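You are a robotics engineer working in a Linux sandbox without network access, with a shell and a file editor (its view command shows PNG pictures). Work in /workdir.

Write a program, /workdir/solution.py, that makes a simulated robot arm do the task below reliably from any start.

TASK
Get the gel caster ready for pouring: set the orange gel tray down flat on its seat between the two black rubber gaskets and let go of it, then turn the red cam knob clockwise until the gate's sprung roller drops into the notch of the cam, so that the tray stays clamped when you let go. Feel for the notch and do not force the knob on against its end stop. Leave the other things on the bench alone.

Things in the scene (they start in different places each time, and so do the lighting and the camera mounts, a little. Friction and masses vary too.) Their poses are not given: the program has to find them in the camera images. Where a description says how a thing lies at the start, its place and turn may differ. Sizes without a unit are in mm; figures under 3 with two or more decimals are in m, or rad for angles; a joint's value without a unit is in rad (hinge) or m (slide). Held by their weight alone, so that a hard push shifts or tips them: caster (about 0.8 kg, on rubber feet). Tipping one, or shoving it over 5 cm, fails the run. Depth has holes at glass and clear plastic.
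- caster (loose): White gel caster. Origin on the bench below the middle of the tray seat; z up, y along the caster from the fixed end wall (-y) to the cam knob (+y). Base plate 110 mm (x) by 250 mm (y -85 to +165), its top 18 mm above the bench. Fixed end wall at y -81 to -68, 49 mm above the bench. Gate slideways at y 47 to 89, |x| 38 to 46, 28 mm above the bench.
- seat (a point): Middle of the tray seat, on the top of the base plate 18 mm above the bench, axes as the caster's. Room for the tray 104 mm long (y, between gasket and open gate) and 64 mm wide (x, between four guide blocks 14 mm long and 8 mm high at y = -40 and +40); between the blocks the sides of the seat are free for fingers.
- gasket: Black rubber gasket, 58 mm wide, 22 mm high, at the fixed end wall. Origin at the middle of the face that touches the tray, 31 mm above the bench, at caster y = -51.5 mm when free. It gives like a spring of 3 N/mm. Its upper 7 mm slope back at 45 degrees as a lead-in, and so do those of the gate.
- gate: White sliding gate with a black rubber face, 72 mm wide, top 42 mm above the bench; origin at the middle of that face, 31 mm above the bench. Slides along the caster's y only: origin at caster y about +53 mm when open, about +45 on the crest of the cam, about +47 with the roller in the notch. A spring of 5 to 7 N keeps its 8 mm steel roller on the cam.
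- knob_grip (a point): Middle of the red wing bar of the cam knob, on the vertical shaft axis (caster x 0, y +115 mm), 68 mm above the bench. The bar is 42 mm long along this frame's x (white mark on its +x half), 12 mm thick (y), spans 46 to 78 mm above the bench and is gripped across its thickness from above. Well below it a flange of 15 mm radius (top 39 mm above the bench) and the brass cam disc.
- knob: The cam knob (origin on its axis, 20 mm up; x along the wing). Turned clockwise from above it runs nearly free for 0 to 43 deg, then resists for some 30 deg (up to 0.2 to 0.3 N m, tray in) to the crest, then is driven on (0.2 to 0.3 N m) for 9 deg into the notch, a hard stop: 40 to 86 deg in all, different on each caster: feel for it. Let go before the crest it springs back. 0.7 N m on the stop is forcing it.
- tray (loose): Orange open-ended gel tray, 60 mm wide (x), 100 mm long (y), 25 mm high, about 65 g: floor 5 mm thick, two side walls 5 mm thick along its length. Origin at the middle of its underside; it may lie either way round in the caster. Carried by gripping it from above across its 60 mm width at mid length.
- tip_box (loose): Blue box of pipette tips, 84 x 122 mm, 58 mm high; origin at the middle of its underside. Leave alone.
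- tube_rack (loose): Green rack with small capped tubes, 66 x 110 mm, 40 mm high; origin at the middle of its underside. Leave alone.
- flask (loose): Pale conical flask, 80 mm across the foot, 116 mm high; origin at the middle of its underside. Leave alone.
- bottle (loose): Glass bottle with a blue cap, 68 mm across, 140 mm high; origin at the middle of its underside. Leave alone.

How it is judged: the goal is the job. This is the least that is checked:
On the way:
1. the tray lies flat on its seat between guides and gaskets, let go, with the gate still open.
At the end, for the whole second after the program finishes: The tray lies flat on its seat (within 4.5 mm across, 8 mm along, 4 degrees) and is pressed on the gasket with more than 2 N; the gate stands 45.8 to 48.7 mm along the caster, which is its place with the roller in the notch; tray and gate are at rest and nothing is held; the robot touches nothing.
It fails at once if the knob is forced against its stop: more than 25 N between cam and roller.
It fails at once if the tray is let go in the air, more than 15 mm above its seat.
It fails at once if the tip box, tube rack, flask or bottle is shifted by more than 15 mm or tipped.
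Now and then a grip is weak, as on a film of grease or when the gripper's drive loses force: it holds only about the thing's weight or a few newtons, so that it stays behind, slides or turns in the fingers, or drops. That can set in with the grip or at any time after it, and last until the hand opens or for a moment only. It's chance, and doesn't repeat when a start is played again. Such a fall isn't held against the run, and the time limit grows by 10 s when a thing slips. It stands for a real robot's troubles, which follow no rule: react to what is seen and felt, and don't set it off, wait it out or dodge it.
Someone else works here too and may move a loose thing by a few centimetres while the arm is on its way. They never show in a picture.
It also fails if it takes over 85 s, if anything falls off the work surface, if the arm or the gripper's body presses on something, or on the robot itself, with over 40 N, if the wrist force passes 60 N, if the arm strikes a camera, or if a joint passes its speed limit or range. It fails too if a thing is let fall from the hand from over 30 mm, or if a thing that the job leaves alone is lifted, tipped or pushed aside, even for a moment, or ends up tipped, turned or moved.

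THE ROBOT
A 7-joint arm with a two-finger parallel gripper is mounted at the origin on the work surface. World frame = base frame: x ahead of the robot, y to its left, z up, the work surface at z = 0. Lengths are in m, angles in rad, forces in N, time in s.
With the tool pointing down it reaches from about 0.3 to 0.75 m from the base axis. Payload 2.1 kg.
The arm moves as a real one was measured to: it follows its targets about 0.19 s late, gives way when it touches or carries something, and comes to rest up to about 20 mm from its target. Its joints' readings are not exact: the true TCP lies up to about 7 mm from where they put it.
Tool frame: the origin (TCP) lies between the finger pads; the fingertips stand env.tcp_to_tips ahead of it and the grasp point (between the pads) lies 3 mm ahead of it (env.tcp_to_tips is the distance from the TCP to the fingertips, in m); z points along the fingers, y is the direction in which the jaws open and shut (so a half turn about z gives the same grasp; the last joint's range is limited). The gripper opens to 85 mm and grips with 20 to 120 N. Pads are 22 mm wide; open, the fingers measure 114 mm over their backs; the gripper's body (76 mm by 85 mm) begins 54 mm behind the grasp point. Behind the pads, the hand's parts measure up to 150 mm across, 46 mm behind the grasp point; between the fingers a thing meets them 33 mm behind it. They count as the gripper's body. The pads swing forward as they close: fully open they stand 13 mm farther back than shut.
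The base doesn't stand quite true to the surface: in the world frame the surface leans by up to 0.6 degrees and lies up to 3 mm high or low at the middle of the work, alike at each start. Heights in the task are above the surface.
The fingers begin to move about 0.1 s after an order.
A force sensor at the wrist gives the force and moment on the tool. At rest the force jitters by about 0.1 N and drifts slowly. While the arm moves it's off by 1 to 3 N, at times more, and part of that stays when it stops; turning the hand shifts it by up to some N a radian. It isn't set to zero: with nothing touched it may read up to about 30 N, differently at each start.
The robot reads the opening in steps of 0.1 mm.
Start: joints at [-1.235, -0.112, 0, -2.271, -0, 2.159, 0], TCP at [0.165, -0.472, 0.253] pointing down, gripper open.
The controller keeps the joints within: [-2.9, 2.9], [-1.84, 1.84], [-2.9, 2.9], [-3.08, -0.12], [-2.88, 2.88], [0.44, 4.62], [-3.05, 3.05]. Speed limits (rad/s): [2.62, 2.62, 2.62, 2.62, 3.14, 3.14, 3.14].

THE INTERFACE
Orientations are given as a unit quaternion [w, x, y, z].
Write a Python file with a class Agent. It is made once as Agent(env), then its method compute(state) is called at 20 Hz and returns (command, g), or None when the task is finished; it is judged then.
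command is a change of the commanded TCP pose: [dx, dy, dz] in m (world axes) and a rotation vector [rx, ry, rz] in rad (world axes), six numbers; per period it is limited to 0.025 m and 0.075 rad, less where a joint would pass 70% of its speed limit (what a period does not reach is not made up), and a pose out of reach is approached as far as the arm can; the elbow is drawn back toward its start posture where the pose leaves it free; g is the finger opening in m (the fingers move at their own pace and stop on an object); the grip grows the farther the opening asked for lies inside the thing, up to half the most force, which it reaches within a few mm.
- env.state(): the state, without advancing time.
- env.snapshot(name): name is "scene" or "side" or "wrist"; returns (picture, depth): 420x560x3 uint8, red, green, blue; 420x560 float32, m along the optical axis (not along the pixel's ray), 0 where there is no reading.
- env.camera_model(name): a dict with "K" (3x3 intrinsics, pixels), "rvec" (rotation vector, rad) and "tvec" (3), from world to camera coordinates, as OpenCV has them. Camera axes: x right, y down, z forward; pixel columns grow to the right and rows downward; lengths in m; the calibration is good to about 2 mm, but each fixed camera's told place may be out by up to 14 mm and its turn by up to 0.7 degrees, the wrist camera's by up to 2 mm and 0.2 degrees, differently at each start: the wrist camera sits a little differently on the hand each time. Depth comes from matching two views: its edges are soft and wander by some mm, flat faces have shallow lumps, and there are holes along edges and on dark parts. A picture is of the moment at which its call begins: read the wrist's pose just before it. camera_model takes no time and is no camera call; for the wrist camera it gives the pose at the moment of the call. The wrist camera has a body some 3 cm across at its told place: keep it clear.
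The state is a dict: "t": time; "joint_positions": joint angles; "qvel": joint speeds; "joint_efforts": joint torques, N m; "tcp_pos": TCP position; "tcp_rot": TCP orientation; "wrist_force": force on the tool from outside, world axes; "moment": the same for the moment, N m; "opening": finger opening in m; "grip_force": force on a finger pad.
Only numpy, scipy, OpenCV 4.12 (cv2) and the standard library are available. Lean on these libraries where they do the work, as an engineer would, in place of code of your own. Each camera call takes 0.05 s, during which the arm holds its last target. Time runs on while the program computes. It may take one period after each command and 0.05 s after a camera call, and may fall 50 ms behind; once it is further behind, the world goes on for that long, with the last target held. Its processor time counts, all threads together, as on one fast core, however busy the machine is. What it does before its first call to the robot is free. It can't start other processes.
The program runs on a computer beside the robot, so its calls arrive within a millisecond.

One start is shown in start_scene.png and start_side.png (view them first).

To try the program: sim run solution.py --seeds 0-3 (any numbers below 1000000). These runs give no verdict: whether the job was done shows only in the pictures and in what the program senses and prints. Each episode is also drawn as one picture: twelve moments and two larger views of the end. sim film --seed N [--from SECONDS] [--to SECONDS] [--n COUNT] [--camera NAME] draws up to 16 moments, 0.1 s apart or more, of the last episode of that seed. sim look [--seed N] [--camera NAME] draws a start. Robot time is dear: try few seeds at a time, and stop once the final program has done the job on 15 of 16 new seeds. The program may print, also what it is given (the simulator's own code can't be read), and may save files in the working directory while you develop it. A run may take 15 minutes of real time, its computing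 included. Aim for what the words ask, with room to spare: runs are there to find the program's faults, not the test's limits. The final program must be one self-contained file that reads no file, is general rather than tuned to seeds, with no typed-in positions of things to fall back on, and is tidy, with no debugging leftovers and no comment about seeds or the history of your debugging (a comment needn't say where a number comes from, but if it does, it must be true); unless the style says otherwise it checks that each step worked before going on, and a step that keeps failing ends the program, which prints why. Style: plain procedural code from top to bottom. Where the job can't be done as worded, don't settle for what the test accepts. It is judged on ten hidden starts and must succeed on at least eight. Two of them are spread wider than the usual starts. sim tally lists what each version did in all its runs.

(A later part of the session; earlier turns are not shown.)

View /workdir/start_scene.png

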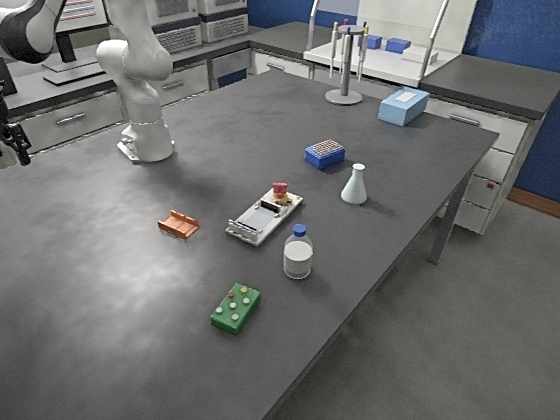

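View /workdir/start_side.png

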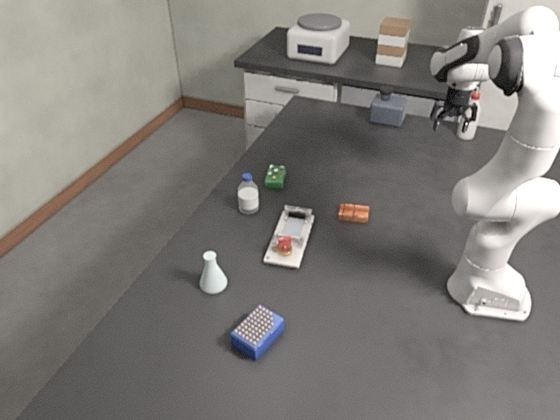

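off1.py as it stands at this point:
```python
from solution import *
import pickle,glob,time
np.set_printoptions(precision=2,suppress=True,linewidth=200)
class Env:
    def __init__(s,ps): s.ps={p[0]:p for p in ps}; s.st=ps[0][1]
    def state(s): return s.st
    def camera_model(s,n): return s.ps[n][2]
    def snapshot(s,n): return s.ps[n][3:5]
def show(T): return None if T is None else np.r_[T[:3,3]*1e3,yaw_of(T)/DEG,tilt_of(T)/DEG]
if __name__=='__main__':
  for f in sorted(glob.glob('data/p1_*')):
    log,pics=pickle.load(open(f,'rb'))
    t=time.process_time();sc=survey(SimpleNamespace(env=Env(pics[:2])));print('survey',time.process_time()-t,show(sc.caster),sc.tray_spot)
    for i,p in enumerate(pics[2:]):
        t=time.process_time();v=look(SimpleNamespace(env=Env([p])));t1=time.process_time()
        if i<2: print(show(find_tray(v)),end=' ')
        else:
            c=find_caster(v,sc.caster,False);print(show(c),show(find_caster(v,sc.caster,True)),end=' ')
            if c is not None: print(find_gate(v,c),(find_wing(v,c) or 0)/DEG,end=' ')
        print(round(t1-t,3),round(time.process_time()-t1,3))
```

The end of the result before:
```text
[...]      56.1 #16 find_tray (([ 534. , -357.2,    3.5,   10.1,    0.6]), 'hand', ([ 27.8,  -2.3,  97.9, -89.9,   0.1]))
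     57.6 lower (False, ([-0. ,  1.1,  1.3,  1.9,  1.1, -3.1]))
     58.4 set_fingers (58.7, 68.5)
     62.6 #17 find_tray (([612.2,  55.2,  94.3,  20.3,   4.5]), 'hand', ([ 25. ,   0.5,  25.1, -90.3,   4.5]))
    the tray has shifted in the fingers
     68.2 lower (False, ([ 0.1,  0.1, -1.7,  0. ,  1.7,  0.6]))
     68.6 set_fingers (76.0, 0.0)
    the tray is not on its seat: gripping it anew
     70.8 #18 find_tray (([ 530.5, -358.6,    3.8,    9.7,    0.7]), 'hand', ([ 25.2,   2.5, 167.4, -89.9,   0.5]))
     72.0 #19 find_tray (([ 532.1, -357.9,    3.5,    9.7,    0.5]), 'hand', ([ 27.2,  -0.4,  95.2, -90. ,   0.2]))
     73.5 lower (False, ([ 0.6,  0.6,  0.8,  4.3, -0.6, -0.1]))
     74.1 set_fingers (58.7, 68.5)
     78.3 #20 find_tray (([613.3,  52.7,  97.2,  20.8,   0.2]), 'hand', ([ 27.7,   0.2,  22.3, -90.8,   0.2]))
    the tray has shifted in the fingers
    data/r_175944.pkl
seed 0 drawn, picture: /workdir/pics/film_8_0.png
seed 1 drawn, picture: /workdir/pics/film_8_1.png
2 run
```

```bash
cd /workdir; cat > tr.py <<'E'
from off1 import *
import sys
log,pics=pickle.load(open(sys.argv[1],'rb'));t0,t1,k=map(float,sys.argv[2:5])
L=[l for l in log if t0<=l[0]['t']<=t1];s0=L[0][0];T0=tool_pose(s0)
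for st,tg,cm,nm in L[::int(k)]:
    T=tool_pose(st);d=difference(T,T0)
    print('%.2f'%st['t'],nm[1][:9],'dp',d[:3]*1e3,'yaw %.1f cmd %.1f'%(d[5]/DEG,difference(cm,T0)[5]/DEG),'err',difference(tg,T)[:3]*1e3,'F',st['wrist_force']-s0['wrist_force'],'Mz %.3f'%(st['moment']-s0['moment'])[2],'op %.1f g %.0f'%(st['opening']*1e3,st['grip_force']))
E
cat > pv.py <<'E'
import pickle,sys,cv2,numpy as np
ims=[]
for a in sys.argv[1:]:
    f,ii=a.split(':');pics=pickle.load(open('data/r_%s.pkl'%f,'rb'))[1]
    ims+=[pics[int(i)][3][...,::-1] for i in ii.split(',')]
while len(ims)%3: ims.append(ims[0]*0)
cv2.imwrite('m.png',np.vstack([np.hstack(ims[i:i+3]) for i in range(0,len(ims),3)]))
E
python3 pv.py 175609:9,10,11,12,13,14 175944:6,11,17; python3 tr.py data/r_175609.pkl 47.3 54.6 2;python3 tr.py data/r_175609.pkl 35 39.6 2
```

View /workdir/m.png

```text
47.33 move dp [0. 0. 0.] yaw 0.0 cmd -1.2 err [-0.58 -0.02  0.6 ] F [0. 0. 0.] Mz 0.000 op 40.0 g 0
47.43 settle dp [ 0.02 -0.2  -0.01] yaw -0.0 cmd -1.2 err [-0.6   0.18  0.61] F [ 0.21  0.02 -0.35] Mz -0.012 op 40.0 g 0
47.53 settle dp [ 0.03 -0.38 -0.08] yaw -0.0 cmd -1.2 err [-0.61  0.36  0.67] F [ 0.09 -0.6  -0.56] Mz -0.022 op 40.0 g 0
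47.63 settle dp [-0.12 -0.36 -0.22] yaw 0.0 cmd -1.2 err [-0.46  0.34  0.81] F [-0.03 -0.25 -0.62] Mz -0.014 op 40.0 g 0
47.73 settle dp [-0.24 -0.26 -0.31] yaw 0.0 cmd -1.2 err [-0.34  0.24  0.9 ] F [-0.26 -0.34 -0.41] Mz -0.015 op 40.0 g 0
47.83 settle dp [-0.23 -0.11 -0.3 ] yaw 0.0 cmd -1.2 err [-0.35  0.09  0.9 ] F [-0.07 -0.22 -0.47] Mz 0.002 op 40.0 g 0
47.93 settle dp [-0.23  0.04 -0.3 ] yaw -0.1 cmd -1.1 err [-0.36 -0.06  0.89] F [ 0.57  0.01 -0.24] Mz 0.007 op 40.0 g 0
48.03 settle dp [-0.23 -0.04 -0.3 ] yaw -0.2 cmd -1.0 err [-0.36  0.02  0.9 ] F [ 0.5  -0.33 -0.4 ] Mz -0.016 op 40.0 g 0
48.13 settle dp [-0.22 -0.11 -0.31] yaw -0.2 cmd -0.9 err [-0.36  0.09  0.91] F [ 0.34 -0.57 -0.26] Mz 0.004 op 40.0 g 0
48.23 settle dp [-0.26  0.14 -0.31] yaw -0.2 cmd -0.8 err [-0.33 -0.16  0.91] F [ 0.02 -0.42 -0.41] Mz -0.009 op 40.0 g 0
48.33 settle dp [-0.28  0.36 -0.32] yaw -0.2 cmd -0.7 err [-0.3  -0.38  0.92] F [ 0.31 -0.51 -0.05] Mz 0.004 op 40.0 g 0
48.43 settle dp [-0.26  0.3  -0.28] yaw -0.2 cmd -0.5 err [-0.32 -0.32  0.88] F [ 0.2  -0.4  -0.58] Mz 0.002 op 40.0 g 0
48.53 settle dp [-0.11  0.2   0.04] yaw -0.2 cmd -0.3 err [-0.47 -0.22  0.56] F [-0.17 -0.45 -0.42] Mz -0.004 op 40.0 g 0
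48.63 set_finge dp [0.15 0.24 0.63] yaw -0.2 cmd -0.2 err [-0.73 -0.26 -0.03] F [ 0.28 -0.65 -0.52] Mz -0.012 op 40.0 g 0
48.73 set_finge dp [0.34 0.33 1.11] yaw -0.2 cmd -0.2 err [-0.93 -0.35 -0.51] F [ 0.32 -0.04 -0.42] Mz -0.006 op 34.1 g 0
48.83 set_finge dp [0.39 0.37 1.27] yaw -0.2 cmd -0.2 err [-0.97 -0.39 -0.67] F [ 0.22  0.07 -0.26] Mz 0.007 op 19.2 g 0
48.93 set_finge dp [0.24 0.69 1.43] yaw -0.3 cmd -0.2 err [-0.83 -0.71 -0.83] F [ 2.   -0.07 -0.71] Mz 0.038 op 10.9 g 59
49.03 feel_for_ dp [0.31 0.7  1.43] yaw -0.3 cmd -0.2 err [-0.9  -0.72 -0.83] F [ 0.55 -0.01 -0.32] Mz 0.036 op 10.9 g 59
49.13 feel_for_ dp [0.31 0.7  1.43] yaw -0.3 cmd -0.2 err [-0.89 -0.72 -0.83] F [ 0.62 -0.08 -0.  ] Mz 0.040 op 10.9 g 59
49.23 feel_for_ dp [0.31 0.7  1.43] yaw -0.3 cmd -0.2 err [-0.89 -0.72 -0.83] F [ 0.71  0.13 -0.27] Mz 0.036 op 10.9 g 59
49.33 g dp [0.3  0.71 1.43] yaw -0.3 cmd -0.2 err [-0.89 -0.73 -0.83] F [ 0.73  0.18 -0.46] Mz 0.034 op 10.9 g 59
49.43 g dp [0.31 0.71 1.43] yaw -0.4 cmd -1.5 err [-0.89 -0.73 -0.83] F [ 0.48 -0.13 -0.36] Mz 0.038 op 10.9 g 59
49.53 g dp [0.3  0.67 1.43] yaw -0.5 cmd -2.8 err [-0.88 -0.69 -0.83] F [ 0.53  0.14 -0.29] Mz 0.057 op 10.9 g 59
49.63 g dp [0.29 0.64 1.43] yaw -0.9 cmd -4.1 err [-0.87 -0.66 -0.83] F [ 0.88  0.42 -0.74] Mz 0.047 op 10.9 g 59
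49.73 g dp [0.28 0.66 1.43] yaw -1.7 cmd -5.4 err [-0.87 -0.68 -0.83] F [0.95 0.58 0.01] Mz 0.046 op 10.9 g 59
49.83 g dp [0.27 0.71 1.43] yaw -2.8 cmd -6.7 err [-0.86 -0.73 -0.83] F [ 1.03  0.23 -0.42] Mz 0.066 op 10.9 g 60
49.93 g dp [0.27 0.75 1.43] yaw -4.1 cmd -8.0 err [-0.85 -0.77 -0.84] F [ 1.01  0.38 -0.62] Mz 0.058 op 10.9 g 59
50.03 g dp [0.26 0.78 1.44] yaw -5.3 cmd -9.3 err [-0.85 -0.8  -0.84] F [ 1.25  0.82 -0.65] Mz 0.066 op 10.9 g 59
50.13 g dp [0.26 0.82 1.44] yaw -6.6 cmd -10.6 err [-0.85 -0.84 -0.85] F [ 1.41  0.95 -0.85] Mz 0.077 op 10.9 g 59
50.23 g dp [0.26 0.86 1.44] yaw -7.9 cmd -11.9 err [-0.84 -0.88 -0.84] F [ 1.1   1.05 -0.33] Mz 0.094 op 10.9 g 59
50.33 g dp [0.26 0.89 1.44] yaw -9.2 cmd -13.2 err [-0.84 -0.91 -0.85] F [ 1.07  0.83 -0.55] Mz 0.081 op 10.9 g 59
50.43 g dp [0.25 0.93 1.45] yaw -10.5 cmd -14.5 err [-0.84 -0.95 -0.85] F [ 0.81  1.03 -1.18] Mz 0.094 op 10.9 g 59
50.53 g dp [0.26 0.96 1.46] yaw -11.8 cmd -15.8 err [-0.84 -0.98 -0.86] F [ 0.9   1.2  -1.64] Mz 0.094 op 10.9 g 59
50.63 g dp [0.26 1.   1.47] yaw -13.1 cmd -17.1 err [-0.84 -1.02 -0.87] F [ 1.15  1.13 -1.21] Mz 0.117 op 10.9 g 59
50.73 g dp [0.25 1.03 1.48] yaw -14.3 cmd -18.4 err [-0.84 -1.05 -0.88] F [ 1.51  1.16 -1.39] Mz 0.101 op 10.9 g 59
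50.83 g dp [0.26 1.07 1.49] yaw -15.6 cmd -19.7 err [-0.84 -1.09 -0.9 ] F [ 1.38  1.34 -2.07] Mz 0.116 op 10.9 g 59
50.93 g dp [0.26 1.1  1.5 ] yaw -16.9 cmd -21.0 err [-0.84 -1.12 -0.9 ] F [ 1.6   1.42 -2.35] Mz 0.132 op 10.9 g 59
51.03 g dp [0.26 1.13 1.5 ] yaw -18.2 cmd -22.3 err [-0.84 -1.15 -0.9 ] F [ 1.83  1.39 -1.94] Mz 0.141 op 10.9 g 59
51.13 g dp [0.25 1.16 1.5 ] yaw -19.5 cmd -23.6 err [-0.84 -1.18 -0.91] F [ 1.8   1.26 -2.57] Mz 0.135 op 10.9 g 59
51.23 g dp [0.25 1.19 1.5 ] yaw -20.8 cmd -24.9 err [-0.84 -1.21 -0.91] F [ 2.27  1.9  -2.44] Mz 0.161 op 10.9 g 59
51.33 g dp [0.26 1.23 1.51] yaw -22.0 cmd -26.2 err [-0.84 -1.25 -0.91] F [ 3.02  1.68 -2.81] Mz 0.163 op 10.9 g 59
51.43 g dp [0.25 1.26 1.51] yaw -23.3 cmd -27.5 err [-0.83 -1.28 -0.91] F [ 2.67  1.8  -2.91] Mz 0.182 op 10.9 g 59
51.53 g dp [0.25 1.28 1.52] yaw -24.6 cmd -28.8 err [-0.83 -1.3  -0.92] F [ 2.79  1.81 -2.82] Mz 0.188 op 10.9 g 59
51.63 g dp [0.26 1.31 1.52] yaw -25.8 cmd -30.1 err [-0.84 -1.33 -0.92] F [ 3.07  2.05 -2.91] Mz 0.222 op 10.9 g 59
51.73 g dp [0.26 1.34 1.53] yaw -27.1 cmd -31.4 err [-0.84 -1.36 -0.93] F [ 3.13  1.71 -3.27] Mz 0.278 op 10.9 g 59
51.83 g dp [0.25 1.38 1.54] yaw -28.3 cmd -32.7 err [-0.84 -1.4  -0.95] F [ 3.04  1.5  -3.04] Mz 0.304 op 10.9 g 59
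51.93 g dp [0.25 1.43 1.56] yaw -29.5 cmd -34.0 err [-0.83 -1.45 -0.96] F [ 2.69  1.73 -3.67] Mz 0.308 op 10.9 g 59
52.03 g dp [0.23 1.47 1.56] yaw -30.8 cmd -35.3 err [-0.82 -1.49 -0.97] F [ 3.2   1.87 -3.36] Mz 0.279 op 10.9 g 59
52.13 g dp [0.22 1.5  1.57] yaw -32.2 cmd -36.6 err [-0.81 -1.52 -0.98] F [ 3.09  1.86 -3.15] Mz 0.229 op 10.9 g 59
52.23 g dp [0.21 1.54 1.58] yaw -33.6 cmd -37.9 err [-0.79 -1.56 -0.99] F [ 3.38  2.6  -3.56] Mz 0.178 op 10.9 g 59
52.33 g dp [0.2  1.59 1.59] yaw -35.0 cmd -39.2 err [-0.78 -1.61 -0.99] F [ 3.44  2.31 -3.42] Mz 0.090 op 10.9 g 59
52.43 g dp [0.18 1.61 1.6 ] yaw -36.5 cmd -40.5 err [-0.77 -1.63 -1.  ] F [ 3.24  2.14 -3.22] Mz 0.025 op 10.9 g 59
52.53 g dp [0.17 1.65 1.6 ] yaw -38.0 cmd -41.3 err [-0.75 -1.67 -1.01] F [ 3.61  2.14 -3.51] Mz -0.033 op 10.9 g 59
52.63 g dp [0.1  1.67 1.56] yaw -39.3 cmd -41.7 err [-0.69 -1.69 -0.96] F [ 4.16  2.26 -3.29] Mz -0.094 op 10.9 g 59
52.73 g dp [0.1  1.67 1.56] yaw -40.1 cmd -42.1 err [-0.68 -1.69 -0.96] F [ 3.99  2.35 -3.54] Mz -0.109 op 10.9 g 59
52.83 g dp [0.1  1.67 1.56] yaw -40.7 cmd -42.5 err [-0.68 -1.69 -0.96] F [ 4.29  2.41 -3.38] Mz -0.101 op 10.9 g 59
52.93 g dp [0.1  1.67 1.56] yaw -41.1 cmd -42.9 err [-0.68 -1.69 -0.96] F [ 3.87  2.42 -3.01] Mz -0.105 op 10.9 g 59
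53.03 g dp [0.1  1.67 1.56] yaw -41.6 cmd -43.3 err [-0.68 -1.69 -0.96] F [ 4.08  2.64 -2.87] Mz -0.080 op 10.9 g 59
53.13 g dp [0.09 1.67 1.56] yaw -42.0 cmd -43.7 err [-0.68 -1.69 -0.96] F [ 4.06  2.7  -2.71] Mz -0.072 op 10.9 g 59
53.23 g dp [0.1  1.67 1.56] yaw -42.3 cmd -44.1 err [-0.68 -1.69 -0.96] F [ 4.3   2.92 -2.89] Mz -0.062 op 10.9 g 59
53.33 g dp [0.1  1.67 1.56] yaw -42.7 cmd -44.5 err [-0.68 -1.69 -0.96] F [ 4.25  2.95 -2.91] Mz -0.010 op 10.9 g 59
53.43 g dp [0.09 1.67 1.56] yaw -43.1 cmd -44.9 err [-0.68 -1.69 -0.96] F [ 3.96  3.18 -2.45] Mz 0.013 op 10.9 g 59
53.53 g dp [0.1  1.67 1.56] yaw -43.5 cmd -45.3 err [-0.68 -1.69 -0.96] F [ 4.23  2.67 -2.84] Mz -0.002 op 10.9 g 59
53.63 g dp [0.1  1.67 1.56] yaw -43.8 cmd -45.7 err [-0.68 -1.69 -0.96] F [ 4.19  3.05 -2.63] Mz 0.048 op 10.9 g 59
53.73 g dp [0.1  1.67 1.56] yaw -44.2 cmd -46.1 err [-0.69 -1.69 -0.96] F [ 4.16  2.56 -3.03] Mz 0.047 op 10.9 g 59
53.83 g dp [0.1  1.67 1.56] yaw -44.6 cmd -46.5 err [-0.69 -1.69 -0.97] F [ 3.71  2.61 -2.89] Mz 0.063 op 10.9 g 59
53.93 g dp [0.1  1.67 1.56] yaw -44.9 cmd -46.9 err [-0.69 -1.69 -0.96] F [ 4.14  2.6  -2.7 ] Mz 0.086 op 10.9 g 59
54.03 set_finge dp [0.11 1.68 1.56] yaw -45.3 cmd -44.9 err [-0.69 -1.69 -0.97] F [ 4.17  3.   -2.74] Mz 0.054 op 10.9 g 59
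54.13 set_finge dp [-0.06  1.69  1.46] yaw -45.3 cmd -44.9 err [-0.53 -1.71 -0.87] F [ 2.05  1.16 -0.29] Mz 0.021 op 16.9 g 0
54.23 set_finge dp [-0.09  1.69  1.44] yaw -45.3 cmd -44.9 err [-0.5  -1.71 -0.85] F [2.23 1.18 0.03] Mz 0.018 op 31.7 g 0
54.33 set_finge dp [-0.09  1.69  1.44] yaw -45.3 cmd -44.9 err [-0.49 -1.71 -0.84] F [ 2.17  1.59 -0.64] Mz 0.022 op 40.0 g 0
54.43 clamp_tra dp [-0.09  1.69  1.44] yaw -45.3 cmd -44.9 err [0. 0. 0.] F [ 2.09  2.23 -0.02] Mz 0.023 op 40.0 g 0
54.53 move dp [-0.09  1.69  1.44] yaw -45.3 cmd -45.6 err [0.   0.   1.04] F [ 2.05  2.29 -0.26] Mz 0.022 op 40.0 g 0
35.02 settle dp [0. 0. 0.] yaw 0.0 cmd 0.1 err [-0.39  0.38  0.12] F [0. 0. 0.] Mz 0.000 op 58.7 g 69
35.23 move dp [-0.78  0.01  1.02] yaw 0.0 cmd 0.0 err [ 0.4   0.38 -1.04] F [0.2  0.19 0.62] Mz -0.017 op 58.7 g 69
35.33 move dp [-0.95 -0.11  0.9 ] yaw 0.0 cmd -0.0 err [ 0.59  0.53 -1.71] F [-0.12 -0.06  0.59] Mz -0.010 op 58.7 g 69
35.43 move dp [-1.62 -0.14  0.21] yaw -0.0 cmd -0.1 err [ 1.31  0.63 -2.64] F [ 0.27 -0.55  0.52] Mz -0.013 op 58.7 g 69
35.53 move dp [-2.58  0.32 -1.03] yaw -0.2 cmd 0.2 err [ 2.33  0.26 -3.67] F [-0.08 -0.7   0.88] Mz -0.014 op 58.7 g 69
35.63 move dp [-3.46  0.85 -2.63] yaw -0.3 cmd 0.4 err [ 3.28 -0.16 -4.58] F [-0.01 -0.12  0.6 ] Mz -0.011 op 58.7 g 69
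35.73 move dp [-3.58  0.97 -4.99] yaw -0.2 cmd 0.4 err [ 3.46 -0.19 -4.49] F [-0.21  0.04  1.27] Mz -0.023 op 58.7 g 69
35.83 move dp [-3.7   1.1  -8.02] yaw -0.1 cmd 0.4 err [ 3.62 -0.25 -3.08] F [-0.4   0.33  0.68] Mz -0.006 op 58.7 g 69
35.93 move dp [ -4.12   1.3  -10.45] yaw -0.1 cmd 0.6 err [ 4.07 -0.42 -1.43] F [-0.41 -0.12  0.62] Mz -0.005 op 58.7 g 69
36.03 move dp [ -4.31   1.18 -11.21] yaw 0.0 cmd 0.5 err [ 4.26 -0.3  -0.82] F [-0.09 -0.04  1.09] Mz -0.014 op 58.7 g 69
36.13 settle dp [ -3.77   1.03 -10.86] yaw 0.1 cmd 0.5 err [ 3.72 -0.15 -1.17] F [-0.11 -0.17  1.07] Mz -0.005 op 58.7 g 69
36.23 settle dp [ -3.08   1.08 -10.54] yaw 0.1 cmd 0.6 err [ 3.03 -0.19 -1.48] F [0.2  0.13 0.68] Mz -0.017 op 58.7 g 69
36.33 settle dp [ -2.69   1.11 -10.87] yaw 0.1 cmd 0.6 err [ 2.64 -0.23 -1.15] F [0.04 0.12 0.77] Mz -0.018 op 58.7 g 69
36.43 settle dp [ -2.33   0.97 -11.55] yaw 0.1 cmd 0.6 err [ 2.29 -0.08 -0.47] F [-0.2  -0.    0.47] Mz -0.019 op 58.7 g 69
36.53 settle dp [ -1.61   0.79 -11.99] yaw 0.1 cmd 0.6 err [ 1.56  0.09 -0.04] F [ 0.53 -0.05  0.48] Mz -0.005 op 58.7 g 69
36.63 settle dp [ -0.75   0.74 -12.08] yaw 0.1 cmd 0.6 err [0.7  0.15 0.05] F [-0.29  0.14  0.9 ] Mz -0.013 op 58.7 g 69
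36.73 settle dp [ -0.21   0.77 -12.11] yaw 0.1 cmd 0.5 err [0.16 0.11 0.08] F [-0.39  0.37  0.57] Mz -0.020 op 58.7 g 69
36.83 move dp [ -0.02   0.87 -12.21] yaw 0.1 cmd 0.5 err [-0.03  0.01  0.18] F [-0.35  0.16  0.86] Mz -0.018 op 58.7 g 69
36.93 move dp [  0.15   0.96 -12.24] yaw 0.1 cmd 0.5 err [-0.2  -0.08  0.17] F [-0.1   0.57  0.38] Mz -0.019 op 58.7 g 69
37.03 move dp [  0.4    0.95 -12.24] yaw 0.1 cmd 0.5 err [-0.44 -0.07  0.  ] F [ 0.07 -0.11  0.32] Mz -0.020 op 58.7 g 69
37.13 move dp [  0.51   0.86 -12.38] yaw 0.1 cmd 0.5 err [-0.56  0.02 -0.19] F [-0.02 -0.14  0.58] Mz -0.022 op 58.7 g 69
37.23 move dp [  0.39   0.8  -12.84] yaw 0.1 cmd 0.6 err [-0.44  0.07 -0.27] F [-0.1  -0.14  1.03] Mz -0.032 op 58.7 g 69
37.33 move dp [  0.07   0.84 -13.62] yaw 0.1 cmd 0.6 err [-0.11  0.02 -0.26] F [-0.02 -0.24  0.8 ] Mz -0.009 op 58.7 g 69
37.43 move dp [ -0.36   0.91 -14.6 ] yaw 0.1 cmd 0.5 err [ 0.32 -0.05 -0.3 ] F [ 0.25 -0.31  0.93] Mz -0.009 op 58.7 g 69
37.53 move dp [ -0.72   0.96 -15.68] yaw 0.1 cmd 0.5 err [ 0.68 -0.11 -0.48] F [ 0.11 -0.31  0.74] Mz -0.010 op 58.7 g 69
37.63 move dp [ -0.65   0.95 -16.92] yaw 0.1 cmd 0.5 err [ 0.6  -0.1  -0.72] F [ 0.07 -0.57  0.55] Mz -0.024 op 58.7 g 69
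37.73 move dp [ -0.34   0.89 -18.58] yaw 0.1 cmd 0.5 err [ 0.3  -0.06 -0.75] F [-0.16 -0.23  1.25] Mz -0.010 op 58.7 g 69
37.83 move dp [ -0.4    0.83 -20.72] yaw 0.1 cmd 0.5 err [ 0.36 -0.02 -0.48] F [-0.01  0.18  0.88] Mz -0.013 op 58.7 g 69
37.93 move dp [ -0.37   0.8  -22.99] yaw 0.1 cmd 0.5 err [ 0.33 -0.   -0.21] F [-0.37 -0.01  0.76] Mz -0.016 op 58.7 g 69
38.03 move dp [  0.1    0.79 -25.15] yaw 0.1 cmd 0.5 err [-0.14 -0.01 -0.17] F [-0.36  0.38  0.65] Mz -0.011 op 58.7 g 69
38.13 move dp [  0.11   0.78 -27.37] yaw 0.1 cmd 0.5 err [-0.16 -0.02 -0.11] F [-0.36 -0.42  0.56] Mz -0.027 op 58.7 g 69
38.23 move dp [ -0.19   0.76 -29.64] yaw 0.1 cmd 0.5 err [ 0.14 -0.01 -0.02] F [ 0.31 -0.68  0.98] Mz -0.001 op 58.7 g 69
38.33 move dp [ -0.09   0.76 -31.77] yaw 0.1 cmd 0.5 err [ 0.05 -0.02 -0.03] F [0.74 0.05 0.64] Mz -0.013 op 58.7 g 69
38.43 move dp [ -0.04   0.78 -33.86] yaw 0.1 cmd 0.5 err [-0.01 -0.06 -0.01] F [ 0.3  -0.7   1.07] Mz -0.010 op 58.7 g 69
38.53 move dp [ -0.17   0.76 -35.89] yaw 0.1 cmd 0.5 err [ 0.13 -0.06  0.08] F [-0.02  0.26  0.98] Mz 0.003 op 58.7 g 69
38.63 move dp [ -0.06   0.71 -37.72] yaw 0.1 cmd 0.5 err [ 0.02 -0.02  0.12] F [-0.49  0.34  0.22] Mz -0.011 op 58.7 g 69
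38.73 move dp [  0.1    0.67 -39.36] yaw 0.1 cmd 0.5 err [-0.14  0.01  0.18] F [0.1  0.39 0.66] Mz -0.012 op 58.7 g 69
38.83 place_tra dp [  0.49   0.62 -39.92] yaw 0.1 cmd 0.5 err [-0.34  0.02 -0.08] F [-0.91 -0.04  3.62] Mz 0.003 op 58.7 g 69
38.93 place_tra dp [  0.59   0.62 -39.88] yaw 0.1 cmd 0.5 err [-0.44  0.02 -0.12] F [-0.22  0.05  1.03] Mz 0.001 op 58.7 g 69
39.03 set_finge dp [  0.61   0.62 -39.88] yaw 0.1 cmd 0.5 err [-0.46  0.03 -0.11] F [-0.14 -0.05  1.25] Mz -0.017 op 58.7 g 69
39.18 set_finge dp [  0.61   0.62 -39.88] yaw 0.1 cmd 0.5 err [-0.46  0.02 -0.11] F [-0.2   0.    1.51] Mz -0.018 op 58.7 g 69
39.28 set_finge dp [  0.77   0.59 -39.85] yaw 0.1 cmd 0.5 err [-0.62  0.05 -0.15] F [-0.19 -0.1   1.45] Mz -0.019 op 71.5 g 0
39.38 set_finge dp [  1.14   0.55 -39.61] yaw 0.1 cmd 0.5 err [-0.99  0.09 -0.39] F [0.26 0.14 1.46] Mz -0.014 op 76.0 g 0
39.48 move dp [  1.34   0.52 -39.48] yaw 0.1 cmd 0.5 err [-0.07  0.01  0.1 ] F [0.09 0.12 1.59] Mz -0.018 op 76.0 g 0
39.58 move dp [  1.57   0.5  -39.33] yaw 0.1 cmd 0.5 err [-0.3   0.03  2.99] F [-0.42  0.16  1.3 ] Mz -0.017 op 76.0 g 0
```

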